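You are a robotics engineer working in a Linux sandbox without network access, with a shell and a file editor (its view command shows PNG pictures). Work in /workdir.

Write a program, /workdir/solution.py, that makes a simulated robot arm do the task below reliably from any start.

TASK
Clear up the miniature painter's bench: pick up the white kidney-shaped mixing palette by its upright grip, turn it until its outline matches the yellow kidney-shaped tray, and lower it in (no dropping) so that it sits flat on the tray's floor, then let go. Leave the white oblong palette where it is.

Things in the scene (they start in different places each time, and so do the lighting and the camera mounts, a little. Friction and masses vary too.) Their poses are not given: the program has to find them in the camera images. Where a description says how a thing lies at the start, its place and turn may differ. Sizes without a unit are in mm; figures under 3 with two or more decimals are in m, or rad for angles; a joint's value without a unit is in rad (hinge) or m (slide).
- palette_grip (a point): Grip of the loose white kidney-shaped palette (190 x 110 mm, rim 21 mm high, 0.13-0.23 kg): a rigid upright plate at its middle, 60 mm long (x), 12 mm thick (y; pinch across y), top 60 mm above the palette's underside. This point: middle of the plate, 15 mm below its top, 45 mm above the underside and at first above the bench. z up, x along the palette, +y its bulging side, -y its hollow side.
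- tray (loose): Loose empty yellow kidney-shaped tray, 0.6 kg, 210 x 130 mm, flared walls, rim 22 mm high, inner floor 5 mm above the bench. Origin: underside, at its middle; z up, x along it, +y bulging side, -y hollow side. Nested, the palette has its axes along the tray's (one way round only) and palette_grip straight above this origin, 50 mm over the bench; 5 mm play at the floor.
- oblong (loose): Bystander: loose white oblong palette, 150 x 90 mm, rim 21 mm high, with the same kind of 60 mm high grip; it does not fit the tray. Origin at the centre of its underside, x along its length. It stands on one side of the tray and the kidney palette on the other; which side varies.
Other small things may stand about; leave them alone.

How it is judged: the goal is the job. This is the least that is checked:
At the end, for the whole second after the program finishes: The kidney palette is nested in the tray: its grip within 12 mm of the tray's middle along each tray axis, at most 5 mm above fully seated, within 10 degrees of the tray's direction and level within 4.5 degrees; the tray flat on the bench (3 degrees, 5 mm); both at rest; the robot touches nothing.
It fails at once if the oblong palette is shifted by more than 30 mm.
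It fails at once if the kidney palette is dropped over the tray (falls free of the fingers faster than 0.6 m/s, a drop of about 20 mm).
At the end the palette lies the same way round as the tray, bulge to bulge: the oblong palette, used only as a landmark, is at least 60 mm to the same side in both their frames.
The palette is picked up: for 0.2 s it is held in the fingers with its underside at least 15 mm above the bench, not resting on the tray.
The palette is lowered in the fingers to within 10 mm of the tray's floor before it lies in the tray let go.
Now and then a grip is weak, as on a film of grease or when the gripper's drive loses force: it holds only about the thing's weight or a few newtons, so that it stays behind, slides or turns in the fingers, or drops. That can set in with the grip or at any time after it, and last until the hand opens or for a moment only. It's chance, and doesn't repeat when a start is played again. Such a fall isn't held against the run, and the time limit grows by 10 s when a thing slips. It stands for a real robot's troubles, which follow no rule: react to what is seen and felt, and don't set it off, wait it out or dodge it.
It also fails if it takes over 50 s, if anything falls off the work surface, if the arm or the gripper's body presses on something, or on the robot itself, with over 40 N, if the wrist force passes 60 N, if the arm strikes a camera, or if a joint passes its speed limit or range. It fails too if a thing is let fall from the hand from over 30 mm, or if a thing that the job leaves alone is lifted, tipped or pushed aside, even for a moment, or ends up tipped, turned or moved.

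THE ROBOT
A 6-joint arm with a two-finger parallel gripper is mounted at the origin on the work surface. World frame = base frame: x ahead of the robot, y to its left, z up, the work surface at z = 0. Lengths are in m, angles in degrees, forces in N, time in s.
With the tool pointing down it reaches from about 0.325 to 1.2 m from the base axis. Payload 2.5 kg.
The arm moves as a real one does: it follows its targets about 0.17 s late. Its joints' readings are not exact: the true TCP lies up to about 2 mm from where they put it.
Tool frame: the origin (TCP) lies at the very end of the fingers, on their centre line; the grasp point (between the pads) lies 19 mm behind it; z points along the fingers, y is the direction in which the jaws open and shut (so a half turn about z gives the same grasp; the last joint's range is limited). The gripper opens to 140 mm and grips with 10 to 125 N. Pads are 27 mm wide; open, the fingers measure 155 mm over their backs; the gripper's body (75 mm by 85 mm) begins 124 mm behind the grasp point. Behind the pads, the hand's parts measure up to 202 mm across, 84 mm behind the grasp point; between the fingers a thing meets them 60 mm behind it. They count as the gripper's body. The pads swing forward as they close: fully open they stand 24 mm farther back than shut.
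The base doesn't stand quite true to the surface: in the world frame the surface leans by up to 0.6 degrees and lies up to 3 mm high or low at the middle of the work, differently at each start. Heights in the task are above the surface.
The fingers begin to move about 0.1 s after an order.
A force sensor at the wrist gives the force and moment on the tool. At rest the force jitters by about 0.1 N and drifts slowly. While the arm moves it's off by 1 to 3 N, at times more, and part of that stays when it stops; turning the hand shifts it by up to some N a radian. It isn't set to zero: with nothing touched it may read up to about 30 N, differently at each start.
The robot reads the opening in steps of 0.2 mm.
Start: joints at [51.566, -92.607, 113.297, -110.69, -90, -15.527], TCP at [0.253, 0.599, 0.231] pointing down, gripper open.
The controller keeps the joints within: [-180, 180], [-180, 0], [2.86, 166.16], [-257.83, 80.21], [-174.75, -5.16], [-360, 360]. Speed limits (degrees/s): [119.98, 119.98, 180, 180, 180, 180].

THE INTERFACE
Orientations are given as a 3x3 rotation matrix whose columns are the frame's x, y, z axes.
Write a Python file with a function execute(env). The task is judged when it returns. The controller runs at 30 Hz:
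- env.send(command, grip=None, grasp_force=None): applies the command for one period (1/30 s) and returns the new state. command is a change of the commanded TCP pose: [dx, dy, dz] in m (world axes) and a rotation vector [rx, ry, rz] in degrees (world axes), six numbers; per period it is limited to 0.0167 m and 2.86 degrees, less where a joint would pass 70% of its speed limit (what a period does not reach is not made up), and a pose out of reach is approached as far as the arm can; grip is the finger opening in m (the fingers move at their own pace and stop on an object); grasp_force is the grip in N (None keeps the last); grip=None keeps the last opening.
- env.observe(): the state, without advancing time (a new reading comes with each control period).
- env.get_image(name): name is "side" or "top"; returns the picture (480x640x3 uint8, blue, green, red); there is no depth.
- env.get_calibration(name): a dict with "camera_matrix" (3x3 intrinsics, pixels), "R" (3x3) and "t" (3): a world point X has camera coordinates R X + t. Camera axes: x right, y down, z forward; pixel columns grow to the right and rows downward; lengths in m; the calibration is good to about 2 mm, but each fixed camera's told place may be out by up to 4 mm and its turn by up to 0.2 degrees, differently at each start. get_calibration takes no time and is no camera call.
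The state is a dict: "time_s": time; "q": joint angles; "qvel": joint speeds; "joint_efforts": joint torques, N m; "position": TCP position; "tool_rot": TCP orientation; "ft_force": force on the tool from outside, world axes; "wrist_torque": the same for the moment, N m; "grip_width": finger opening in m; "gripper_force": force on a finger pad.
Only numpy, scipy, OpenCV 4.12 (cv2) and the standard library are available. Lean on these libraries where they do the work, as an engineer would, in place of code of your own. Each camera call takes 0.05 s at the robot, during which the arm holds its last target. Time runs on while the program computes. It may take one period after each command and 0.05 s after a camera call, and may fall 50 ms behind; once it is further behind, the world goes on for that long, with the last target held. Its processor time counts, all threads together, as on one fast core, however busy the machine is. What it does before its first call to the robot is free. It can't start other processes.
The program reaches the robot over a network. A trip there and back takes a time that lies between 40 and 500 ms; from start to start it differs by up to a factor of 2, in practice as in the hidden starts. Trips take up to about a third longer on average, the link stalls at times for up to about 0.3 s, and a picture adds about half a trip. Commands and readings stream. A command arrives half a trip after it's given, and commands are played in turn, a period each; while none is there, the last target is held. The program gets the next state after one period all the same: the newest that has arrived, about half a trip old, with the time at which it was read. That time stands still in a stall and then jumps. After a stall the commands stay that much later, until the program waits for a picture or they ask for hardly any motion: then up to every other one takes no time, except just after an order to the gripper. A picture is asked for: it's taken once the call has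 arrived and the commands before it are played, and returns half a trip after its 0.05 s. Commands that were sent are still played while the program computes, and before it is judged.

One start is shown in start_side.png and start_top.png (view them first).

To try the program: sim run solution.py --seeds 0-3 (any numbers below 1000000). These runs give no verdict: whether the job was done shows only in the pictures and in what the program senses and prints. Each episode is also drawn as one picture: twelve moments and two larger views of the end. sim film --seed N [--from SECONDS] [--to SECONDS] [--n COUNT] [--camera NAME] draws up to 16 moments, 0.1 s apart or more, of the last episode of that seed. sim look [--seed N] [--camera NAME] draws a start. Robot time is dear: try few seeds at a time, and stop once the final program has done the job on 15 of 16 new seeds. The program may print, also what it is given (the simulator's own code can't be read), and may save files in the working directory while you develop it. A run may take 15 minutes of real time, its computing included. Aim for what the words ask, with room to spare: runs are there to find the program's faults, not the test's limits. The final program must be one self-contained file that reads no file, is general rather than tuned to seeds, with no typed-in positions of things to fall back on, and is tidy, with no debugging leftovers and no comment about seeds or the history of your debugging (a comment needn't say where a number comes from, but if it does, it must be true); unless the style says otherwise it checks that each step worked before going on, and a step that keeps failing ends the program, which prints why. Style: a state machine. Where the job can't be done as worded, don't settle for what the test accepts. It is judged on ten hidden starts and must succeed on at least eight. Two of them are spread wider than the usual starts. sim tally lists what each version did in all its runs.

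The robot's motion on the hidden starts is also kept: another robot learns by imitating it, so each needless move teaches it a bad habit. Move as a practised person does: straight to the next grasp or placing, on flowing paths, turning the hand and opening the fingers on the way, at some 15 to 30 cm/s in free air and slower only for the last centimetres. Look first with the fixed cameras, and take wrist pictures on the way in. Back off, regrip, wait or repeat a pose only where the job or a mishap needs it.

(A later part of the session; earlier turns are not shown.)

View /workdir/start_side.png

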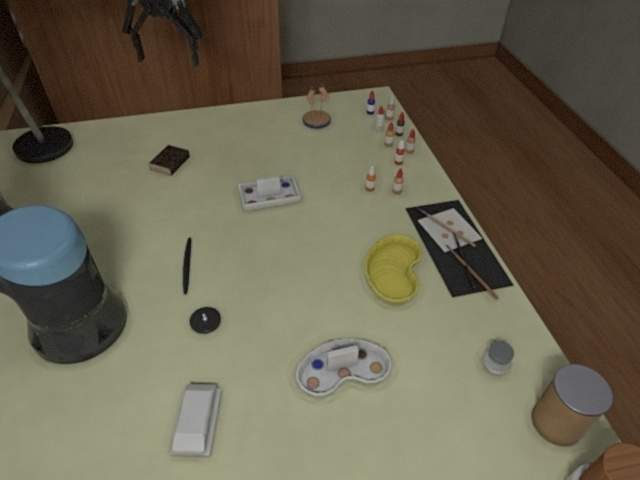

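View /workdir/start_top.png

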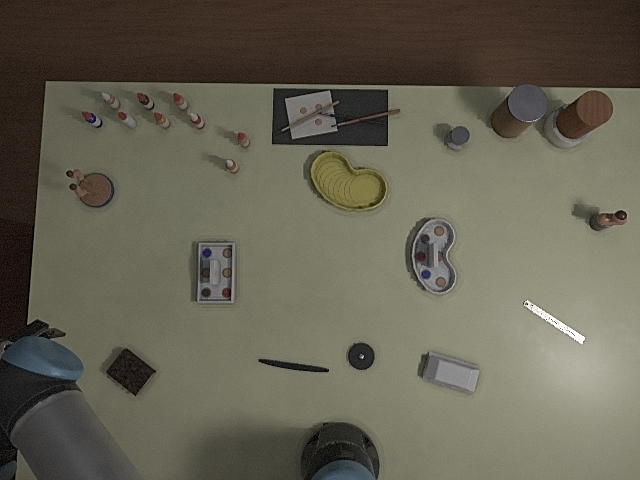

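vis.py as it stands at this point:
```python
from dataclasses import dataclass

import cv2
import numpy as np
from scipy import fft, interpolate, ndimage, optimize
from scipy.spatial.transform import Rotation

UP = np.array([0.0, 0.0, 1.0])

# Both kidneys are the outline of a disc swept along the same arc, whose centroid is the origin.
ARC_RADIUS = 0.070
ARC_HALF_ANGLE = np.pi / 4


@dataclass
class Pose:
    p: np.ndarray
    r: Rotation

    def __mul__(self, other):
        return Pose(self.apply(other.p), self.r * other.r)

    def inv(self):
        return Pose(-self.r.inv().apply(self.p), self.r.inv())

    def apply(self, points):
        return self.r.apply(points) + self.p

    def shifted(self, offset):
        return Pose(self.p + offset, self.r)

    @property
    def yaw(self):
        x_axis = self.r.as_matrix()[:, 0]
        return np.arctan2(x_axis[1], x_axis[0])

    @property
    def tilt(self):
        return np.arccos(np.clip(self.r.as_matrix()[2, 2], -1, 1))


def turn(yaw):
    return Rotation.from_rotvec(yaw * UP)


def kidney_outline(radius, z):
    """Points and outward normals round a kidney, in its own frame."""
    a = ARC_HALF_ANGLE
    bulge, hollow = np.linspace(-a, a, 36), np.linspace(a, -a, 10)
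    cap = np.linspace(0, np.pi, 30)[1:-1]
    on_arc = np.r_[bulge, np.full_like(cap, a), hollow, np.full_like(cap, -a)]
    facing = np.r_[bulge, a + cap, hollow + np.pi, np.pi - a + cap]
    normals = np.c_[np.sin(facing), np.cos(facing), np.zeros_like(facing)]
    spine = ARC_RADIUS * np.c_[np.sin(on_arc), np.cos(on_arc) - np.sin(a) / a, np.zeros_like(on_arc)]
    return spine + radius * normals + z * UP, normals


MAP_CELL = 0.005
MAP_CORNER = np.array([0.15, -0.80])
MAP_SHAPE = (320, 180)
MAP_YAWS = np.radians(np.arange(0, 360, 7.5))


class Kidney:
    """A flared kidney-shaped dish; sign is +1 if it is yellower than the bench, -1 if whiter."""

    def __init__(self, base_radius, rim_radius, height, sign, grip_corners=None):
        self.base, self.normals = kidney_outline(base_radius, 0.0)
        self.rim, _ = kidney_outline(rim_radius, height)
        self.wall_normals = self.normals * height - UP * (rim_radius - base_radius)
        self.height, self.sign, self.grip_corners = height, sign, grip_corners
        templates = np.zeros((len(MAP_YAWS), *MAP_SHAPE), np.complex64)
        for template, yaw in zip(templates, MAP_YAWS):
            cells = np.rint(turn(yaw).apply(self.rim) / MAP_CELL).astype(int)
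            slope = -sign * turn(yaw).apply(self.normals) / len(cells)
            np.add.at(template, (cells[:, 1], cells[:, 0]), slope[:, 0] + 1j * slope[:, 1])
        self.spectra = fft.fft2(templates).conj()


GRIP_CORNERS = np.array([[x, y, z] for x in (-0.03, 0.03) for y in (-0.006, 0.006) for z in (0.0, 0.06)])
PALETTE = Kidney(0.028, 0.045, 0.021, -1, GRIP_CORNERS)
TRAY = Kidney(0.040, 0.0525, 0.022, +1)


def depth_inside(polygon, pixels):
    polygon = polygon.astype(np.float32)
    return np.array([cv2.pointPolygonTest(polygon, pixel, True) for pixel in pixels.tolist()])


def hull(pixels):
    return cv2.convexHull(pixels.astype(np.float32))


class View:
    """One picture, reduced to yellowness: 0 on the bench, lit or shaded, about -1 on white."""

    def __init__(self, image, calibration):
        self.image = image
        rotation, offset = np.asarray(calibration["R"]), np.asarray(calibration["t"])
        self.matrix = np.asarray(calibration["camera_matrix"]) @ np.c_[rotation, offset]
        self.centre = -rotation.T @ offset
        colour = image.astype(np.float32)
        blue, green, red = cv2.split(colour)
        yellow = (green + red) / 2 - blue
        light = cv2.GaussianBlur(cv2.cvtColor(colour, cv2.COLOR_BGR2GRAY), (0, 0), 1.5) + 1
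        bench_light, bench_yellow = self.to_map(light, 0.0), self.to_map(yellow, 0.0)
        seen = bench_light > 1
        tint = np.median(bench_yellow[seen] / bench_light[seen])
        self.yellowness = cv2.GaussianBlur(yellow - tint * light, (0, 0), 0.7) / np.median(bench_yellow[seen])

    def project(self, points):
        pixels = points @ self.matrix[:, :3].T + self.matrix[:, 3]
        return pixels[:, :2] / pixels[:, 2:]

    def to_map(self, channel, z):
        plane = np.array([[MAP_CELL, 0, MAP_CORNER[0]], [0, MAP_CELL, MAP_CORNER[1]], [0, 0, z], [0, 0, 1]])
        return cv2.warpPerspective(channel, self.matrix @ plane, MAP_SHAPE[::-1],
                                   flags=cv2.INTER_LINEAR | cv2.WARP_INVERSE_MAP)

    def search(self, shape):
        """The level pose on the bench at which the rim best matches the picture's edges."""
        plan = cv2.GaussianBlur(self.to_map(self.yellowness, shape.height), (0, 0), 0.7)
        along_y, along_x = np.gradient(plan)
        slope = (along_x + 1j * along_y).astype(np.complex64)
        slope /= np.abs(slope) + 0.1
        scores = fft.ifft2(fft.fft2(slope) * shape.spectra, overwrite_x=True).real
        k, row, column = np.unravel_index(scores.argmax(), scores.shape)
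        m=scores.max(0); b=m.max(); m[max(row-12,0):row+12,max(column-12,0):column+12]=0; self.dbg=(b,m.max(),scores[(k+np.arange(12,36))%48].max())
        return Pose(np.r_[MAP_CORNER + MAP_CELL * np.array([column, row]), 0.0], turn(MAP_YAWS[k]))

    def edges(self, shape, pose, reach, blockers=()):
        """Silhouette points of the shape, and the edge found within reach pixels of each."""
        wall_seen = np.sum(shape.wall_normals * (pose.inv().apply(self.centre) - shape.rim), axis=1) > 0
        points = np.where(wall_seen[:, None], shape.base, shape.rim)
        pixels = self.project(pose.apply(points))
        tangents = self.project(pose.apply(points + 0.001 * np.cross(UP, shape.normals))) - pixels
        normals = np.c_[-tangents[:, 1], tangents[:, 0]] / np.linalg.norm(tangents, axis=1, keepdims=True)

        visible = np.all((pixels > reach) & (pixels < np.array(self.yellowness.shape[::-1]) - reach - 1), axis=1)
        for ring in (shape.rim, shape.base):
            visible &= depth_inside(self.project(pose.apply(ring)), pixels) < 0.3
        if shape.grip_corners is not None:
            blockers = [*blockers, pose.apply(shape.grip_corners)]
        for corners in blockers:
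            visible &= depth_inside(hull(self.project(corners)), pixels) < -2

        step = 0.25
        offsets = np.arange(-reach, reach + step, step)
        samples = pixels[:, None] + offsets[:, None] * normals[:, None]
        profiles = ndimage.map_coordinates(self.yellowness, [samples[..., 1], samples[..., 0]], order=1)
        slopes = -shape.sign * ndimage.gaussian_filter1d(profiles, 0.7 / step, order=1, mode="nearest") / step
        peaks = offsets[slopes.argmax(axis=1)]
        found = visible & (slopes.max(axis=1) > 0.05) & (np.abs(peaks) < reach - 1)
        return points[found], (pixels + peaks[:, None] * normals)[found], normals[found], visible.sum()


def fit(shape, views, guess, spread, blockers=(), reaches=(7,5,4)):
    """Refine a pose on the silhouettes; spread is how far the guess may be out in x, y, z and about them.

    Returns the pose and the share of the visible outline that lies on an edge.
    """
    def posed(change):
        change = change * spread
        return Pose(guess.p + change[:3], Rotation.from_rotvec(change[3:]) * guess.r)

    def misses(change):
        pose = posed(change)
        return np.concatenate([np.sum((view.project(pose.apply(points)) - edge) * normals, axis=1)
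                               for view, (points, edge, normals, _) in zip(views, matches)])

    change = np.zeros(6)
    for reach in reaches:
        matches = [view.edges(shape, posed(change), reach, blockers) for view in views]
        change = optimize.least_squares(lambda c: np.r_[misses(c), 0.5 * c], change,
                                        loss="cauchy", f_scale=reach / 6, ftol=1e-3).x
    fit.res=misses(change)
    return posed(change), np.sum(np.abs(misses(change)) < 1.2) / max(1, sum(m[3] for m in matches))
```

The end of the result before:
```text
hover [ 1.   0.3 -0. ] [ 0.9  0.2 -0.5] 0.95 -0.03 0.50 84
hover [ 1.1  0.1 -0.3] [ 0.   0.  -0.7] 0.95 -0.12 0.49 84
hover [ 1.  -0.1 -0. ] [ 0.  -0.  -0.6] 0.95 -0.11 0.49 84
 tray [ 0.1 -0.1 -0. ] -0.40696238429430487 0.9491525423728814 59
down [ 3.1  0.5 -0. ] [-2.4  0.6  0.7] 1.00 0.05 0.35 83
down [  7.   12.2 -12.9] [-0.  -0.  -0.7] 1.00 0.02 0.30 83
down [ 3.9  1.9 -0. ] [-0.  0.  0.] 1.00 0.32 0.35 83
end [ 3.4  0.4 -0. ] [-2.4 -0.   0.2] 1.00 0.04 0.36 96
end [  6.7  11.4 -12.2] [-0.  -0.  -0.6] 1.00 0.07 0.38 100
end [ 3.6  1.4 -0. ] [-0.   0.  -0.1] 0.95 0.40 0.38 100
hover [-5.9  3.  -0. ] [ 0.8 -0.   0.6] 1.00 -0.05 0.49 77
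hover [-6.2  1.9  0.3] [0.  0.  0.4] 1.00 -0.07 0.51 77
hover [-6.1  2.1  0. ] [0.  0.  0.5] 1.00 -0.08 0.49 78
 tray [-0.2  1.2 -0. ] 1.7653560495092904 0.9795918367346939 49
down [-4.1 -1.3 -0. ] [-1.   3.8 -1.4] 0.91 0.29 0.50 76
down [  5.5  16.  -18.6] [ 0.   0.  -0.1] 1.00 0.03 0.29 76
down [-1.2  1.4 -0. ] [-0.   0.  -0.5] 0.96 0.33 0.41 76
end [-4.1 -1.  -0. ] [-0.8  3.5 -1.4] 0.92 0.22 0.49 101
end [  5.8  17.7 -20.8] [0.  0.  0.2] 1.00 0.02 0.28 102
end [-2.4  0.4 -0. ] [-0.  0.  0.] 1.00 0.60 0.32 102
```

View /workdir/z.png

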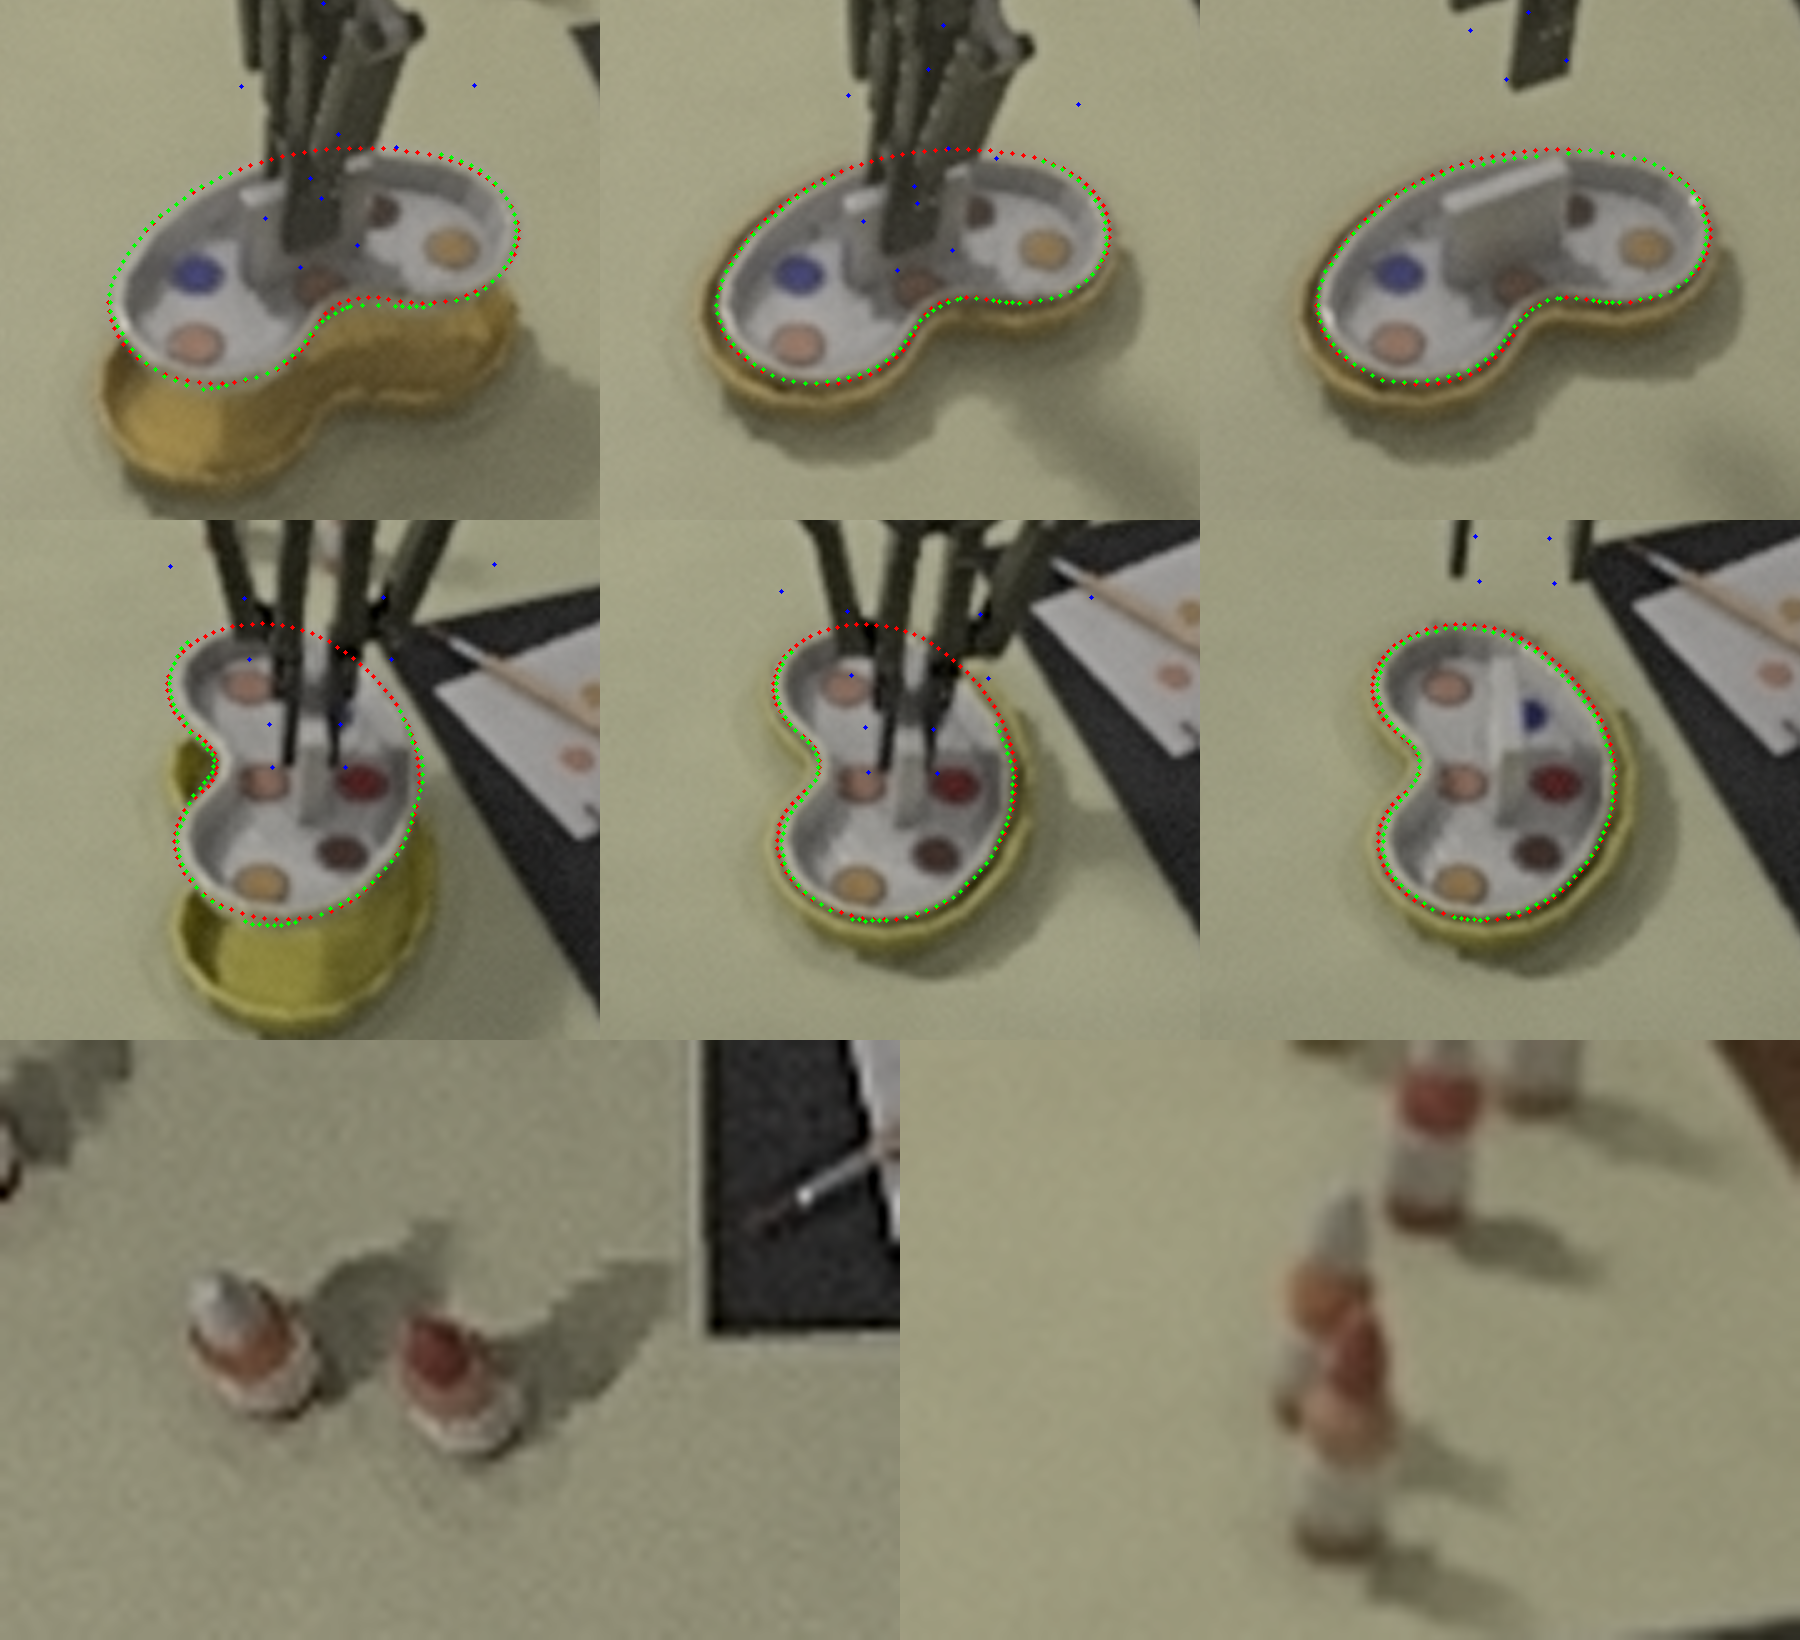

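```bash
cd /workdir; cat > solution.py <<'E'
"""Nest the white kidney-shaped palette in the yellow kidney-shaped tray.

    SURVEY -> APPROACH -> GRASP -> CARRY -> ALIGN -> LOWER -> RELEASE -> VERIFY -> DONE

After a mishap, RELOCATE (side camera) or RESURVEY (both cameras, arm aside) finds the
palette again and leads back to APPROACH. Lengths are in m, angles in rad, forces in N.
"""
from collections import Counter
from dataclasses import dataclass
from enum import Enum, auto

import cv2
import numpy as np
from scipy import fft, interpolate, ndimage, optimize
from scipy.spatial.transform import Rotation

UP = np.array([0.0, 0.0, 1.0])

# Things. Each kidney is the outline of a disc swept along an arc whose centroid is its origin.
ARC_RADIUS = 0.070
ARC_HALF_ANGLE = np.pi / 4
TRAY_FLOOR = 0.005

# Motion
PERIOD = 1 / 30
CRUISE_SPEED = 0.28
CREEP_SPEED = 0.007
ACCELERATION = 0.7
TURN_RATE = np.radians(75)
CORNER_RADIUS = 0.08
INNER_REACH = 0.37
LAST_JOINT_RANGE = np.radians(340)

# Hand
OPENING = 0.044
GRIP_FORCE = 15.0
HELD_WIDTHS = (0.007, 0.017)
TIP_HEIGHT = 0.026      # fingertips above the palette's underside while it is held
STANDOFF = 0.10         # hand above its grasp when it comes and goes

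# Carrying and placing
CARRY_HEIGHT = 0.090    # palette's underside above the bench: clears the paint bottles
HOVER_HEIGHT = 0.050    # palette's underside above the tray's floor for the aligning picture
FLOOR_DOUBT = 0.007     # how far the floor may be from where it is expected
TOUCH_FORCE = 3.0
BUMP_FORCE = 20.0
CAMERA_DOUBT = 0.011    # largest apparent offset in the hand that calibration errors explain

# Vision: the bench map that is searched, and how far a guess may be out in x, y, z and about them.
MAP_CELL = 0.005
MAP_CORNER = np.array([0.15, -0.80])
MAP_SHAPE = (320, 180)
MAP_YAWS = np.radians(np.arange(0, 360, 7.5))
LEVEL = np.array([0.02, 0.02, 0.0, 0.0, 0.0, 0.2])
TILTED = np.array([0.02, 0.02, 0.0, 0.15, 0.15, 0.2])
FREE = np.array([0.02, 0.02, 0.02, 0.2, 0.2, 0.2])
GOOD_FIT = 0.75

MAX_TRIES = 4


# ---------------------------------------------------------------- geometry

@dataclass
class Pose:
    p: np.ndarray
    r: Rotation

    def __mul__(self, other):
        return Pose(self.apply(other.p), self.r * other.r)

    def inv(self):
        return Pose(-self.r.inv().apply(self.p), self.r.inv())

    def apply(self, points):
        return self.r.apply(points) + self.p

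    def shifted(self, offset):
        return Pose(self.p + offset, self.r)

    def angle_to(self, other):
        return (other.r * self.r.inv()).magnitude()

    @property
    def yaw(self):
        return bearing(self.r.as_matrix()[:, 0])

    @property
    def tilt(self):
        return np.arccos(np.clip(self.r.as_matrix()[2, 2], -1, 1))


def turn(yaw):
    return Rotation.from_rotvec(yaw * UP)


def bearing(vector):
    return np.arctan2(vector[1], vector[0])


def wrapped(angle):
    return (angle + np.pi) % (2 * np.pi) - np.pi


def at_height(point, z):
    return np.array([point[0], point[1], z])


def unit(vector):
    return vector / np.linalg.norm(vector)


def box_corners(*sections):
    """Corners of a stack of centred rectangles, each given as (half x, half y, z)."""
    return np.array([[i * x, j * y, z] for x, y, z in sections for i in (-1, 1) for j in (-1, 1)])


def kidney_outline(radius, z):
    """Points and outward normals round a kidney, in its own frame."""
    a = ARC_HALF_ANGLE
    bulge, hollow = np.linspace(-a, a, 36), np.linspace(a, -a, 10)
    cap = np.linspace(0, np.pi, 30)[1:-1]
    on_arc = np.r_[bulge, np.full_like(cap, a), hollow, np.full_like(cap, -a)]
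    facing = np.r_[bulge, a + cap, hollow + np.pi, np.pi - a + cap]
    normals = np.c_[np.sin(facing), np.cos(facing), np.zeros_like(facing)]
    spine = ARC_RADIUS * np.c_[np.sin(on_arc), np.cos(on_arc) - np.sin(a) / a, np.zeros_like(on_arc)]
    return spine + radius * normals + z * UP, normals


# ---------------------------------------------------------------- vision

class Kidney:
    """A flared kidney-shaped dish as it looks; sign is +1 if yellower than the bench, -1 if whiter."""

    def __init__(self, base_radius, rim_radius, height, sign, grip=None):
        self.base, self.normals = kidney_outline(base_radius, 0.0)
        self.rim, _ = kidney_outline(rim_radius, height)
        self.body = np.r_[self.base, self.rim]
        self.wall_normals = self.normals * height - UP * (rim_radius - base_radius)
        self.height, self.sign, self.grip = height, sign, grip
        templates = np.zeros((len(MAP_YAWS), *MAP_SHAPE), np.complex64)
        for template, yaw in zip(templates, MAP_YAWS):
            cells = np.rint(turn(yaw).apply(self.rim) / MAP_CELL).astype(int)
            slope = -sign * turn(yaw).apply(self.normals)
            np.add.at(template, (cells[:, 1], cells[:, 0]), slope[:, 0] + 1j * slope[:, 1])
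        self.spectra = fft.fft2(templates).conj()


GRIP = box_corners((0.030, 0.006, 0.0), (0.030, 0.006, 0.060))
HAND = box_corners((0.014, 0.016, 0.0), (0.020, 0.030, -0.07), (0.030, 0.065, -0.13), (0.040, 0.065, -0.25))
TRAY = Kidney(0.040, 0.0525, 0.022, +1)
PALETTE = Kidney(0.028, 0.045, 0.021, -1, GRIP)
NESTED_PALETTE = Kidney(0.027, 0.044, 0.021, -1, GRIP)   # the tray's colour bleeds over its edge


def depth_inside(polygon, pixels):
    polygon = polygon.astype(np.float32)
    return np.array([cv2.pointPolygonTest(polygon, pixel, True) for pixel in pixels.tolist()])


class Camera:
    def __init__(self, env, name):
        self.env, self.name = env, name
        calibration = env.get_calibration(name)
        rotation = np.asarray(calibration["R"])
        self.lens = np.asarray(calibration["camera_matrix"]) @ rotation
        self.centre = -rotation.T @ np.asarray(calibration["t"])

    def project(self, points):
        pixels = (points - self.centre) @ self.lens.T
        return pixels[:, :2] / pixels[:, 2:]

    def to_map(self, channel, z):
        """Resample a picture onto the level plane at height z."""
        plane = np.c_[MAP_CELL * np.eye(3, 2), at_height(MAP_CORNER, z) - self.centre]
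        return cv2.warpPerspective(channel, self.lens @ plane, MAP_SHAPE[::-1],
                                   flags=cv2.INTER_LINEAR | cv2.WARP_INVERSE_MAP)

    def look(self):
        return View(self, self.env.get_image(self.name))


class View:
    """One picture, reduced to yellowness: 0 on the bench, lit or shaded, and about -1 on white."""

    def __init__(self, camera, image):
        self.camera = camera
        colour = image.astype(np.float32)
        blue, green, red = cv2.split(colour)
        yellow = (green + red) / 2 - blue
        light = cv2.GaussianBlur(cv2.cvtColor(colour, cv2.COLOR_BGR2GRAY), (0, 0), 1.5) + 1
        bench_light, bench_yellow = camera.to_map(light, 0.0), camera.to_map(yellow, 0.0)
        seen = bench_light > 1
        tint = np.median(bench_yellow[seen] / bench_light[seen])
        self.yellowness = cv2.GaussianBlur(yellow - tint * light, (0, 0), 0.7) / np.median(bench_yellow[seen])

    def search(self, shape):
        """Yield the level poses on the bench at which the rim best matches the edges, best first."""
        plan = cv2.GaussianBlur(self.camera.to_map(self.yellowness, shape.height), (0, 0), 0.7)
        along_y, along_x = np.gradient(plan)
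        slope = (along_x + 1j * along_y).astype(np.complex64)
        slope /= np.abs(slope) + 0.1
        scores = fft.ifft2(fft.fft2(slope) * shape.spectra, overwrite_x=True).real
        best = scores.max(axis=0)
        for _ in range(3):
            column, row = cell = cv2.minMaxLoc(best)[3]
            yield Pose(at_height(MAP_CORNER + MAP_CELL * np.array(cell), 0.0),
                       turn(MAP_YAWS[scores[:, row, column].argmax()]))
            cv2.circle(best, cell, 6, 0, cv2.FILLED)

    def edges(self, shape, pose, reach, blockers):
        """Match the shape's silhouette to edges within reach pixels, except behind the blockers.

        Returns the matched points, their edge pixels, the silhouette's normals there, and
        how many points were in sight.
        """
        project = self.camera.project
        wall_seen = np.sum(shape.wall_normals * (pose.inv().apply(self.camera.centre) - shape.rim), axis=1) > 0
        points = np.where(wall_seen[:, None], shape.base, shape.rim)
        pixels = project(pose.apply(points))
        tangents = project(pose.apply(points + 0.001 * np.cross(UP, shape.normals))) - pixels
        normals = np.c_[-tangents[:, 1], tangents[:, 0]] / np.linalg.norm(tangents, axis=1, keepdims=True)

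        size = np.array(self.yellowness.shape[::-1])
        visible = np.all((pixels > reach) & (pixels < size - reach - 1), axis=1)
        for ring in (shape.rim, shape.base):
            visible &= depth_inside(project(pose.apply(ring)), pixels) < 0.3
        if shape.grip is not None:
            blockers = [*blockers, pose.apply(shape.grip)]
        for corners in blockers:
            visible &= depth_inside(cv2.convexHull(project(corners).astype(np.float32)), pixels) < -2

        step = 0.25
        offsets = np.arange(-reach, reach + step, step)
        samples = pixels[:, None] + offsets[:, None] * normals[:, None]
        profiles = ndimage.map_coordinates(self.yellowness, [samples[..., 1], samples[..., 0]], order=1)
        slopes = -shape.sign * ndimage.gaussian_filter1d(profiles, 0.7 / step, order=1, mode="nearest") / step
        peaks = offsets[slopes.argmax(axis=1)]
        found = visible & (slopes.max(axis=1) > 0.05) & (np.abs(peaks) < reach - 1)
        return points[found], (pixels + peaks[:, None] * normals)[found], normals[found], visible.sum()


@dataclass
class Fit:
    pose: Pose
    quality: float      # share of the outline in sight that lies on an edge

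    @property
    def good(self):
        return self.quality >= GOOD_FIT


def fit(shape, views, guess, spread, blockers=(), reaches=(7, 5, 4)):
    """Refine a guessed pose on the silhouettes in the views, within the given spread."""
    def posed(change):
        change = change * spread
        return Pose(guess.p + change[:3], Rotation.from_rotvec(change[3:]) * guess.r)

    def misses(change):
        pose = posed(change)
        return np.concatenate([np.sum((view.camera.project(pose.apply(points)) - edge) * normals, axis=1)
                               for view, (points, edge, normals, _) in zip(views, matches)])

    change = np.zeros(6)
    for reach in reaches:
        matches = [view.edges(shape, posed(change), reach, blockers) for view in views]
        change = optimize.least_squares(lambda c: np.r_[misses(c), 0.5 * c], change,
                                        loss="cauchy", f_scale=reach / 6, ftol=1e-3).x
    in_sight = max(sum(match[3] for match in matches), len(shape.rim) / 3)
    return Fit(posed(change), np.sum(np.abs(misses(change)) < 1.2) / in_sight)


def best_fit(fits):
    """The first excellent one of the fits, or else the best of them."""
    best = None
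    for candidate in fits:
        if best is None or candidate.quality > best.quality:
            best = candidate
        if best.quality > 0.9:
            break
    return best


def find_on_bench(shape, view, blockers=()):
    return best_fit(fit(shape, [view], guess, LEVEL, blockers) for guess in view.search(shape))


# ---------------------------------------------------------------- motion

def rounded_path(corners):
    """Evenly spaced points along a polyline with rounded corners, and the distance to each."""
    corners = np.asarray(corners)
    points = [corners[:1]]
    for before, corner, after in zip(corners, corners[1:], corners[2:]):
        entry, leave = (corner + (end - corner) * min(0.5, CORNER_RADIUS / (np.linalg.norm(end - corner) + 1e-9))
                        for end in (before, after))
        bend = interpolate.BPoly(np.array([entry, corner, leave])[:, None], [0, 1])
        points.append(bend(np.linspace(0, 1, 200)))
    points = np.vstack([*points, corners[-1:]])
    along = np.r_[0, np.cumsum(np.linalg.norm(np.diff(points, axis=0), axis=1) + 1e-9)]
    even = np.linspace(0, along[-1], 200)
    return interpolate.make_interp_spline(along, points, k=1)(even), even


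def trajectory(start, vias, goal, unturned=(0.0, 0.0), end_speed=0.0):
    """One pose per period from start to goal; the hand turns except on the unturned end stretches."""
    points, along = rounded_path([start.p, *vias, goal.p])
    length, step = along[-1], along[1]
    first, last = min(unturned[0], 0.4 * length), length - min(unturned[1], 0.55 * length)
    phase = np.clip((along - first) / (last - first), 0, 1)
    turned = np.cumsum(np.minimum(np.minimum(phase, 1 - phase), 0.12))
    turns = np.outer(turned / turned[-1], (goal.r * start.r.inv()).as_rotvec())

    twist = np.linalg.norm(np.gradient(turns, step, axis=0), axis=1)
    curvature = np.linalg.norm(np.gradient(np.gradient(points, step, axis=0), step, axis=0), axis=1)
    speed = np.minimum.reduce([np.minimum(CRUISE_SPEED, 0.04 + 3 * (length - along)),
                               TURN_RATE / (twist + 1e-9), np.sqrt(ACCELERATION / (curvature + 1e-9))])
    speed[0], speed[-1] = 0.0, end_speed
    speed = np.sqrt(np.min(speed ** 2 + 2 * ACCELERATION * np.abs(along[:, None] - along), axis=1))

    times = np.r_[0, np.cumsum(2 * step / (speed[1:] + speed[:-1]))]
    ticks = np.linspace(0, times[-1], int(times[-1] / PERIOD) + 2)[1:]
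    reached = interpolate.CubicHermiteSpline(times, along, speed)(ticks)
    rows = interpolate.make_interp_spline(along, np.c_[points, turns], k=1)(reached)
    rotations = Rotation.from_rotvec(rows[:, 3:]) * start.r
    return [Pose(row[:3], rotation) for row, rotation in zip(rows, rotations)]


def round_the_base(start, end):
    """The via points, if any, that keep the way from start to end within the arm's reach."""
    way = end - start
    share = -start[:2] @ way[:2] / (way[:2] @ way[:2] + 1e-9)
    nearest = start + share * way
    if 0.1 < share < 0.9 and np.linalg.norm(nearest[:2]) < INNER_REACH:
        return [at_height(unit(nearest[:2]) * (INNER_REACH + 0.02), nearest[2])]
    return []


class Arm:
    def __init__(self, env):
        self.env = env
        self.state = env.observe()
        self.target = self.pose
        self.stale_periods = 0

    @property
    def pose(self):
        return Pose(np.array(self.state["position"]), Rotation.from_matrix(self.state["tool_rot"]))

    @property
    def force(self):
        return np.array(self.state["ft_force"])

    @property
    def width(self):
        return self.state["grip_width"]

    def empty(self):
        return self.width < HELD_WIDTHS[0]

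    def refresh(self):
        self.state = self.env.observe()

    def step(self, pose, grip=None):
        command = np.r_[pose.p - self.target.p, (pose.r * self.target.r.inv()).as_rotvec(degrees=True)]
        state = self.env.send(command, grip=grip, grasp_force=None if grip is None else GRIP_FORCE)
        self.stale_periods = self.stale_periods + 1 if state["time_s"] == self.state["time_s"] else 0
        self.state, self.target = state, pose

    def follow(self, poses, grip=None, stop=None):
        """Play the poses; False if stop() cut them short."""
        for pose in poses:
            self.step(pose, grip)
            grip = None
            if stop and stop():
                return False
        return True

    def brake(self, poses):
        """Come smoothly to rest along the start of the poses not yet played."""
        ahead = next(poses, self.target)
        stride, twist = ahead.p - self.target.p, ahead.r * self.target.r.inv()
        for share in np.linspace(1, 0, 7)[1:-1]:
            self.step(Pose(self.target.p + share * stride, twist ** share * self.target.r))

    def hold_until(self, done, timeout, grip=None, readings=1):
        """Hold still until done() is true for so many new readings in a row; False on timeout."""
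        run = 0
        for _ in range(round(timeout / PERIOD)):
            self.step(self.target, grip)
            grip = None
            if not self.stale_periods:
                run = run + 1 if done() else 0
            if run == readings:
                return True
        return False

    def arrived(self):
        return np.linalg.norm(self.pose.p - self.target.p) < 0.006 and self.pose.angle_to(self.target) < 0.03

    def creep_down(self, lowest, stop):
        """Sink slowly, pausing while the link stalls; True if stop() came before the lowest height."""
        while self.target.p[2] > lowest:
            self.step(self.target.shifted(-CREEP_SPEED * PERIOD * UP * (self.stale_periods < 2)))
            if stop():
                return True
        return self.hold_until(stop, 0.4)


# ---------------------------------------------------------------- the job

class State(Enum):
    SURVEY = auto()
    APPROACH = auto()
    GRASP = auto()
    CARRY = auto()
    ALIGN = auto()
    LOWER = auto()
    RELEASE = auto()
    VERIFY = auto()
    RELOCATE = auto()
    RESURVEY = auto()
    DONE = auto()
    FAILED = auto()


class Job:
    """Each state is a method that does one step, checks it, and returns the next state."""

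    def __init__(self, env):
        self.arm = Arm(env)
        self.top, self.side = Camera(env, "top"), Camera(env, "side")
        self.tray = None
        self.palette = None     # where it was last seen lying
        self.held = None        # the palette's pose in the tool frame
        self.slide = 0.0        # how far it has slid down in the fingers
        self.lowered = False    # whether it was last let go on the tray's floor
        self.trouble = None

    def run(self):
        steps = {State.SURVEY: self.survey, State.APPROACH: self.approach, State.GRASP: self.grasp,
                 State.CARRY: self.carry, State.ALIGN: self.align, State.LOWER: self.lower,
                 State.RELEASE: self.release, State.VERIFY: self.verify,
                 State.RELOCATE: self.relocate, State.RESURVEY: self.resurvey}
        state, tries = State.SURVEY, Counter()
        while state in steps:
            tries[state] += 1
            state = steps[state]() if tries[state] <= MAX_TRIES else State.FAILED
        print("Done: the palette is nested in the tray." if state is State.DONE else f"Giving up: {self.trouble}.")

    def mishap(self, trouble, next_state):
        self.trouble = trouble
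        print(f"{self.arm.state['time_s']:.1f} s: {trouble} -> {next_state.name}")
        return next_state

    @property
    def seat(self):
        """The pose of the nested palette."""
        return self.tray.shifted(TRAY_FLOOR * UP)

    def hand_over_seat(self, height):
        return self.seat.shifted(height * UP) * self.held.inv()

    def look_past_hand(self):
        """A side view, and the hand as the thing that blocks part of it."""
        view = self.side.look()
        self.arm.refresh()
        return view, [self.arm.pose.apply(HAND)]

    def follow_tray(self, views, blockers):
        """Take the tray's new pose if it is clearly seen to have been pushed."""
        seen = fit(TRAY, views, self.tray, LEVEL, blockers, reaches=(10, 6, 4))
        if seen.good and (np.linalg.norm(seen.pose.p - self.tray.p) > 0.004 or seen.pose.angle_to(self.tray) > 0.07):
            self.tray = seen.pose

    def looks_nested(self, views, blockers=()):
        seen = fit(NESTED_PALETTE, views, self.seat, TILTED, blockers)
        error = self.seat.inv() * seen.pose
        print(f"palette against its seat: {1000 * error.p[0]:.1f}, {1000 * error.p[1]:.1f} mm, turned "
              f"{np.degrees(error.yaw):.1f} deg, tilted {np.degrees(error.tilt):.1f} deg, fit {seen.quality:.2f}")
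        return (seen.good and np.linalg.norm(error.p) < 0.009
                and abs(error.yaw) < np.radians(7) and error.tilt < np.radians(3.5))

    def open_hand(self):
        return self.arm.hold_until(lambda: self.arm.width > 2 * HELD_WIDTHS[1], 2.5, grip=OPENING)

    def survey(self):
        views = [self.top.look(), self.side.look()]
        tray = best_fit(find_on_bench(TRAY, view) for view in views)
        if not tray.good:
            return self.mishap("the tray is not to be seen", State.SURVEY)
        self.tray = tray.pose

        # Shift the cameras until they agree on the tray, trusting the top one more.
        sights = [fit(TRAY, [view], tray.pose, LEVEL, reaches=(10, 6, 4)) for view in views]
        if all(sight.good for sight in sights):
            agreed = np.average([sight.pose.p for sight in sights], axis=0, weights=(2, 1))
            self.tray = Pose(agreed, sights[0].pose.r)
            for view, sight in zip(views, sights):
                view.camera.centre += agreed - sight.pose.p

        palette = best_fit(find_on_bench(PALETTE, view) for view in views)
        if not palette.good:
            return self.mishap("the kidney palette is not to be seen", State.SURVEY)
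        self.palette = palette.pose
        return State.APPROACH

    def choose_grasp(self):
        """The nearer of the two grasps, unless it would take the last joint out of its range."""
        hand = self.arm.target

        def cost(grasp):
            to_grasp = wrapped(grasp.yaw - hand.yaw)
            to_tray = to_grasp + wrapped(self.tray.yaw - self.palette.yaw)
            last_joint = np.radians(self.arm.state["q"][5]) - bearing(hand.p) + np.array(
                [bearing(grasp.p) - to_grasp, bearing(self.tray.p) - to_tray])
            return np.abs(last_joint).max() > LAST_JOINT_RANGE, abs(to_grasp)

        return min((self.palette * Pose(TIP_HEIGHT * UP, Rotation.from_euler(axis, np.pi)) for axis in "xy"), key=cost)

    def approach(self):
        arm = self.arm
        grasp = self.choose_grasp()
        self.held, self.slide, self.lowered = grasp.inv() * self.palette, 0.0, False
        above = grasp.apply(-STANDOFF * UP)
        way = trajectory(arm.target, [*round_the_base(arm.target.p, above), above], grasp, unturned=(0.0, 0.07))
        free = arm.force
        if not arm.follow(way, grip=OPENING, stop=lambda: np.linalg.norm(arm.force - free) > BUMP_FORCE):
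            return self.mishap("the hand met something on its way to the grip", State.RELOCATE)
        return State.GRASP

    def grasp(self):
        arm = self.arm

        def pinched():
            return arm.width < HELD_WIDTHS[1] and arm.state["gripper_force"] > 0.5 * GRIP_FORCE

        arm.hold_until(lambda: pinched() or arm.empty(), 1.8, grip=0.0, readings=3)
        if arm.empty() or arm.width > HELD_WIDTHS[1]:
            return self.mishap("the fingers did not close on the grip", State.RELOCATE)
        if not pinched():
            self.open_hand()
            return self.mishap("the pinch is too weak to lift with", State.GRASP)
        return State.CARRY

    def carry(self):
        arm = self.arm
        hover = self.hand_over_seat(HOVER_HEIGHT)
        if np.linalg.norm((hover.p - arm.target.p)[:2]) > CORNER_RADIUS:
            lifted, arriving = (at_height(pose.p, CARRY_HEIGHT + TIP_HEIGHT) for pose in (arm.target, hover))
            vias = [lifted, *round_the_base(lifted, arriving), arriving]
        else:
            vias = [at_height(arm.target.p, hover.p[2])]
        way = iter(trajectory(arm.target, vias, hover, unturned=(0.06, 0.015)))
        if not arm.follow(way, stop=arm.empty):
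            arm.brake(way)
            return self.mishap("the palette slipped out of the fingers", State.RELOCATE)
        return State.ALIGN

    def align(self):
        """Measure how the palette hangs over the tray; seen in one picture, the camera's error cancels."""
        arm = self.arm
        if not arm.hold_until(arm.arrived, 1.5):
            arm.target = arm.pose
            return self.mishap("the arm fell short of the tray", State.CARRY)
        view, hand = self.look_past_hand()
        if arm.empty():
            return self.mishap("the palette slipped out of the fingers", State.RELOCATE)

        expected = arm.pose * self.held
        seen = best_fit(fit(PALETTE, [view], expected * Pose(-drop * UP, Rotation.from_euler("y", pitch)), TILTED, hand)
                        for pitch in (0.0, -0.25, 0.25) for drop in (0.0, 0.014, 0.028))
        if not seen.good:
            return self.mishap("the palette is not to be seen in the hand", State.ALIGN)
        if seen.pose.tilt < np.radians(3.5):
            seen = fit(PALETTE, [view], Pose(seen.pose.p, turn(seen.pose.yaw)), LEVEL, hand, reaches=(4,))

        # One camera gives no depth. Along its line of sight, take the palette at the expected
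        # height, or under the hand if it appears so low that it must have slid.
        sight = unit(seen.pose.p - self.side.centre)
        palette = seen.pose.shifted(sight * (expected.p[2] - seen.pose.p[2]) / sight[2])
        nearer = (expected.p - palette.p)[:2] @ unit(sight[:2])
        if nearer > CAMERA_DOUBT:
            palette = palette.shifted(sight * nearer / np.linalg.norm(sight[:2]))
            self.slide += expected.p[2] - palette.p[2]
            print(f"the palette has slid {1000 * self.slide:.0f} mm down in the fingers")
        self.held = arm.pose.inv() * palette
        self.follow_tray([view], [*hand, palette.apply(PALETTE.body)])
        return State.LOWER

    def lower(self):
        arm = self.arm
        hanging = arm.force
        seated = self.hand_over_seat(0.0)
        lowest = seated.p[2] - self.slide - FLOOR_DOUBT

        def stopped(force=TOUCH_FORCE):
            return arm.empty() or arm.force[2] - hanging[2] > force

        way = trajectory(arm.target, [self.hand_over_seat(HOVER_HEIGHT / 2).p], self.hand_over_seat(FLOOR_DOUBT),
                         unturned=(0.0, 0.012), end_speed=CREEP_SPEED)
        touched = not arm.follow(way, stop=lambda: stopped(2 * TOUCH_FORCE))
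        for _ in range(MAX_TRIES):
            if not (touched or arm.creep_down(lowest, stopped)):
                break
            if arm.empty():
                return self.mishap("the palette slipped out of the fingers", State.RELOCATE)
            push, contact = arm.force - hanging, Pose(at_height(arm.target.p, arm.pose.p[2]), arm.target.r)

            # The orders run ahead of the arm: take the excess back at once so as not to press.
            strides = int(abs(contact.p[2] - arm.target.p[2]) / 0.01) + 2
            arm.follow([Pose(point, contact.r) for point in np.linspace(arm.target.p, contact.p, strides)[1:]])
            if np.linalg.norm(push[:2]) < max(TOUCH_FORCE, 0.7 * push[2]):
                if contact.p[2] < seated.p[2] + FLOOR_DOUBT:
                    return State.RELEASE
                break
            print("the palette touched the tray's wall; giving way")
            arm.follow(trajectory(contact, [], contact.shifted(0.003 * at_height(unit(push[:2]), 0.0))))
            touched = not arm.hold_until(lambda: not stopped(), 0.6)

        # The floor was not felt where it should be: let go only if the palette is seen to be seated.
        view, hand = self.look_past_hand()
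        if self.looks_nested([view], hand):
            return State.RELEASE
        return self.mishap("the palette did not come down on the tray's floor", State.CARRY)

    def release(self):
        if not self.open_hand():
            return self.mishap("the fingers do not open", State.RELEASE)
        self.lowered = True
        self.arm.follow(trajectory(self.arm.target, [], self.arm.target.shifted(STANDOFF * UP)))
        return State.VERIFY

    def verify(self):
        view, hand = self.look_past_hand()
        if self.looks_nested([view], hand):
            return State.DONE
        return self.mishap("the palette does not look nested", State.RESURVEY)

    def relocate(self):
        """Clear the hand and find the palette from the side, which will do if it lies flat on the bench."""
        arm = self.arm
        if not arm.empty():
            arm.follow(trajectory(arm.target, [], arm.pose), grip=OPENING)
            self.open_hand()
        rise = TIP_HEIGHT + CARRY_HEIGHT - arm.target.p[2]
        if rise > 0.01:
            arm.follow(trajectory(arm.target, [], arm.target.shifted(rise * UP)))
        view, hand = self.look_past_hand()
        first = find_on_bench(PALETTE, view, hand)
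        if not first.good:
            return State.RESURVEY

        # A second picture tells whether it has come to rest.
        view, hand = self.look_past_hand()
        second = fit(PALETTE, [view], first.pose, TILTED, hand)
        gap = -depth_inside(self.tray.apply(TRAY.rim)[:, :2], first.pose.apply(PALETTE.rim)[:, :2]).max()
        if gap < 0 or second.pose.tilt > np.radians(5):
            return State.RESURVEY
        if not second.good or np.linalg.norm(second.pose.p - first.pose.p) > 0.004:
            return self.mishap("the palette has not come to rest", State.RELOCATE)
        self.palette = first.pose
        self.follow_tray([view], [*hand, self.palette.apply(PALETTE.body)])
        return State.APPROACH

    def resurvey(self):
        """Swing out of both cameras' way and find the palette, which may lean on the tray."""
        arm = self.arm
        swing = max(bearing(self.tray.p), bearing(self.palette.p) / 2) + np.radians(40)
        aside = turn(swing).apply([0.6, 0.0, 0.2])
        if np.linalg.norm(aside - arm.target.p) > 0.05:
            arm.follow(trajectory(arm.target, round_the_base(arm.target.p, aside), Pose(aside, arm.target.r)),
                       grip=OPENING)
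        views = [self.top.look(), self.side.look()]
        seen = best_fit(fit(PALETTE, views, guess.shifted((view.camera.centre - guess.p) * z / view.camera.centre[2]),
                            FREE, reaches=(10, 7, 5, 4))
                        for view in views for guess in view.search(PALETTE) for z in (0.005, 0.02))
        if not seen.good or seen.pose.tilt > np.radians(35):
            return self.mishap("the palette is not to be seen standing on the bench or the tray", State.RESURVEY)
        self.palette = seen.pose
        self.follow_tray(views, [self.palette.apply(PALETTE.body)])
        if self.lowered and self.looks_nested(views):
            return State.DONE
        return State.APPROACH


def execute(env):
    Job(env).run()
E
cat > dbg.py <<'E'

import pickle
np.set_printoptions(precision=1,suppress=True)
FAULT=None
class Spy:
    def __init__(s,env): s.env=env;s.log=[];s.imgs=[];s.tag='';s.n=0;s.fired=None;s.job=None
    def send(s,c,grip=None,grasp_force=None):
        if FAULT: c,grip,grasp_force=FAULT(s,c,grip,grasp_force)
        st=s.env.send(c,grip=grip,grasp_force=grasp_force);s.log.append((s.tag,np.array(c),st));return st
    def get_image(s,n):
        im=s.env.get_image(n);s.imgs.append((s.tag,n,im,s.env.observe()));return im
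    def __getattr__(s,k): return getattr(s.env,k)
def execute(env):
    e=Spy(env);j=e.job=Job(e);line=[]
    def wrap(n):
        f=getattr(j,n)
        def g():
            e.tag=n;h=j.held;t=j.tray;k=len(e.log);r=f();x=''
            if n in('survey','resurvey','relocate') and j.palette: x=' pal %s %.0f tilt %.1f tray %s %.0f'%(j.palette.p*1e3,np.degrees(j.palette.yaw),np.degrees(j.palette.tilt),j.tray.p*1e3,np.degrees(j.tray.yaw))
            if n=='align': x=' corr %s %s tray %s'%(j.arm.pose.r.apply(j.held.p-h.p)*1e3,(j.held.r*h.r.inv()).as_rotvec(degrees=True),(j.tray.p-t.p)*1e3)
            if n=='lower': x=' dz %.1f F %s'%((j.arm.target.p[2]-j.hand_over_seat(0).p[2])*1e3,j.arm.force-e.log[k][2]['ft_force'])
            line.append('%s %.1f%s'%(n,j.arm.state['time_s'],x));return r
        setattr(j,n,g)
    for n in 'survey approach grasp carry align lower release verify relocate resurvey'.split(): wrap(n)
    try: j.run()
    finally:
        cal={n:env.get_calibration(n) for n in('top','side')};f='data/r_%.5f.pkl'%cal['top']['t'][0]
        print(' | '.join(line),f);pickle.dump(dict(cal=cal,log=e.log,imgs=e.imgs),open(f,'wb'))
E
cat solution.py dbg.py > d.py; sim run d.py --seeds 0-3
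```

```text
seed 0: ran (11.89 s, 0.08 s of it while the program computed)
  peaks (forces smoothed over 0.04 s; joint_speed as a share of its limit): {'wrist_N': 5.76, 'joint_speed': 0.3}
  printed:
    palette against its seat: -0.7, 1.1 mm, turned 0.3 deg, tilted 0.7 deg, fit 1.00
    Done: the palette is nested in the tray.
    survey 0.0 pal [ 596. -245.    0.] 86 tilt 0.0 tray [563.   52.5   0. ] 132 | approach 4.8 | grasp 5.2 | carry 7.4 | align 7.7 corr [ 3.5  1.8 -0. ] [-3.5  1.9  0.6] tray [0. 0. 0.] | lower 9.0 dz 4.5 F [-0.8 -1.5  6.2] | release 10.3 | verify 10.5 data/r_0.03745.pkl
seed 1: ran (14.41 s, 0.1 s of it while the program computed)
  peaks (forces smoothed over 0.04 s; joint_speed as a share of its limit): {'wrist_N': 27.93, 'joint_speed': 0.36}
  printed:
    palette against its seat: 1.8, 1.1 mm, turned -0.5 deg, tilted 0.9 deg, fit 1.00
    Done: the palette is nested in the tray.
    survey 0.0 pal [ 493.5 -412.     0. ] -135 tilt 0.0 tray [689.6  36.5   0. ] -108 | approach 5.3 | grasp 5.8 | carry 8.6 | align 9.1 corr [-5.2  5.   0. ] [-0.   0.  -0.3] tray [0. 0. 0.] | lower 11.4 dz -1.5 F [-3.3  0.  13. ] | release 12.8 | verify 13.0 data/r_0.05610.pkl
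seed 2: ran (15.95 s, 0.6 s of it while the program computed)
  peaks (forces smoothed over 0.04 s; joint_speed as a share of its limit): {'wrist_N': 40.85, 'joint_speed': 0.52}
  printed:
    palette against its seat: -3.5, -8.5 mm, turned 2.8 deg, tilted 17.4 deg, fit 0.90
    10.5 s: the palette did not come down on the tray's floor -> CARRY
    the palette has slid 15 mm down in the fingers
    palette against its seat: 28.1, 4.9 mm, turned -25.6 deg, tilted 27.7 deg, fit 0.78
    12.9 s: the palette did not come down on the tray's floor -> CARRY
    14.0 s: the palette is not to be seen in the hand -> ALIGN
    14.4 s: the palette is not to be seen in the hand -> ALIGN
    Giving up: the palette is not to be seen in the hand.
    survey 0.0 pal [ 437.9 -277.9    0. ] 176 tilt 0.0 tray [556.2  62.8   0. ] 32 | approach 4.7 | grasp 5.4 | carry 8.5 | align 9.0 corr [12.8 -7.9  0. ] [18.2  0.1 -1.4] tray [0. 0. 0.] | lower 10.5 dz 12.2 F [ 1.7 -1.3  6.9] | carry 11.1 | align 11.5 corr [  2.5  -0.7 -15.3] [16.1  4.4 -3.3] tray [0. 0. 0.] | lower 12.9 dz 7.5 F [-0.6  1.2 10.2] | carry 13.5 | align 14.0 corr [0. 0. 0.] [0. 0. 0.] tray [0. 0. 0.] | align 14.4 corr [0. 0. 0.] [0. 0. 0.] tray [0. 0. 0.] data/r_0.02641.pkl
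seed 3: ran (12.22 s, 0.2 s of it while the program computed)
  peaks (forces smoothed over 0.04 s; joint_speed as a share of its limit): {'wrist_N': 12.67, 'joint_speed': 0.36}
  printed:
    palette against its seat: 2.2, -0.7 mm, turned -1.1 deg, tilted 0.8 deg, fit 1.00
    Done: the palette is nested in the tray.
    survey 0.0 pal [ 401.3 -303.8    0. ] -83 tilt 0.0 tray [558.8  17.7   0. ] -90 | approach 4.8 | grasp 5.3 | carry 7.7 | align 8.2 corr [1.5 3.7 0. ] [-5.   3.2 -0.1] tray [0. 0. 0.] | lower 9.3 dz 6.9 F [-2.1 -0.7  9.6] | release 10.6 | verify 10.9 data/r_0.04963.pkl
seed 0 drawn, picture: /workdir/pics/film_16_0.png
seed 1 drawn, picture: /workdir/pics/film_16_1.png
seed 2 drawn, picture: /workdir/pics/film_16_2.png
seed 3 drawn, picture: /workdir/pics/film_16_3.png
4 run
```

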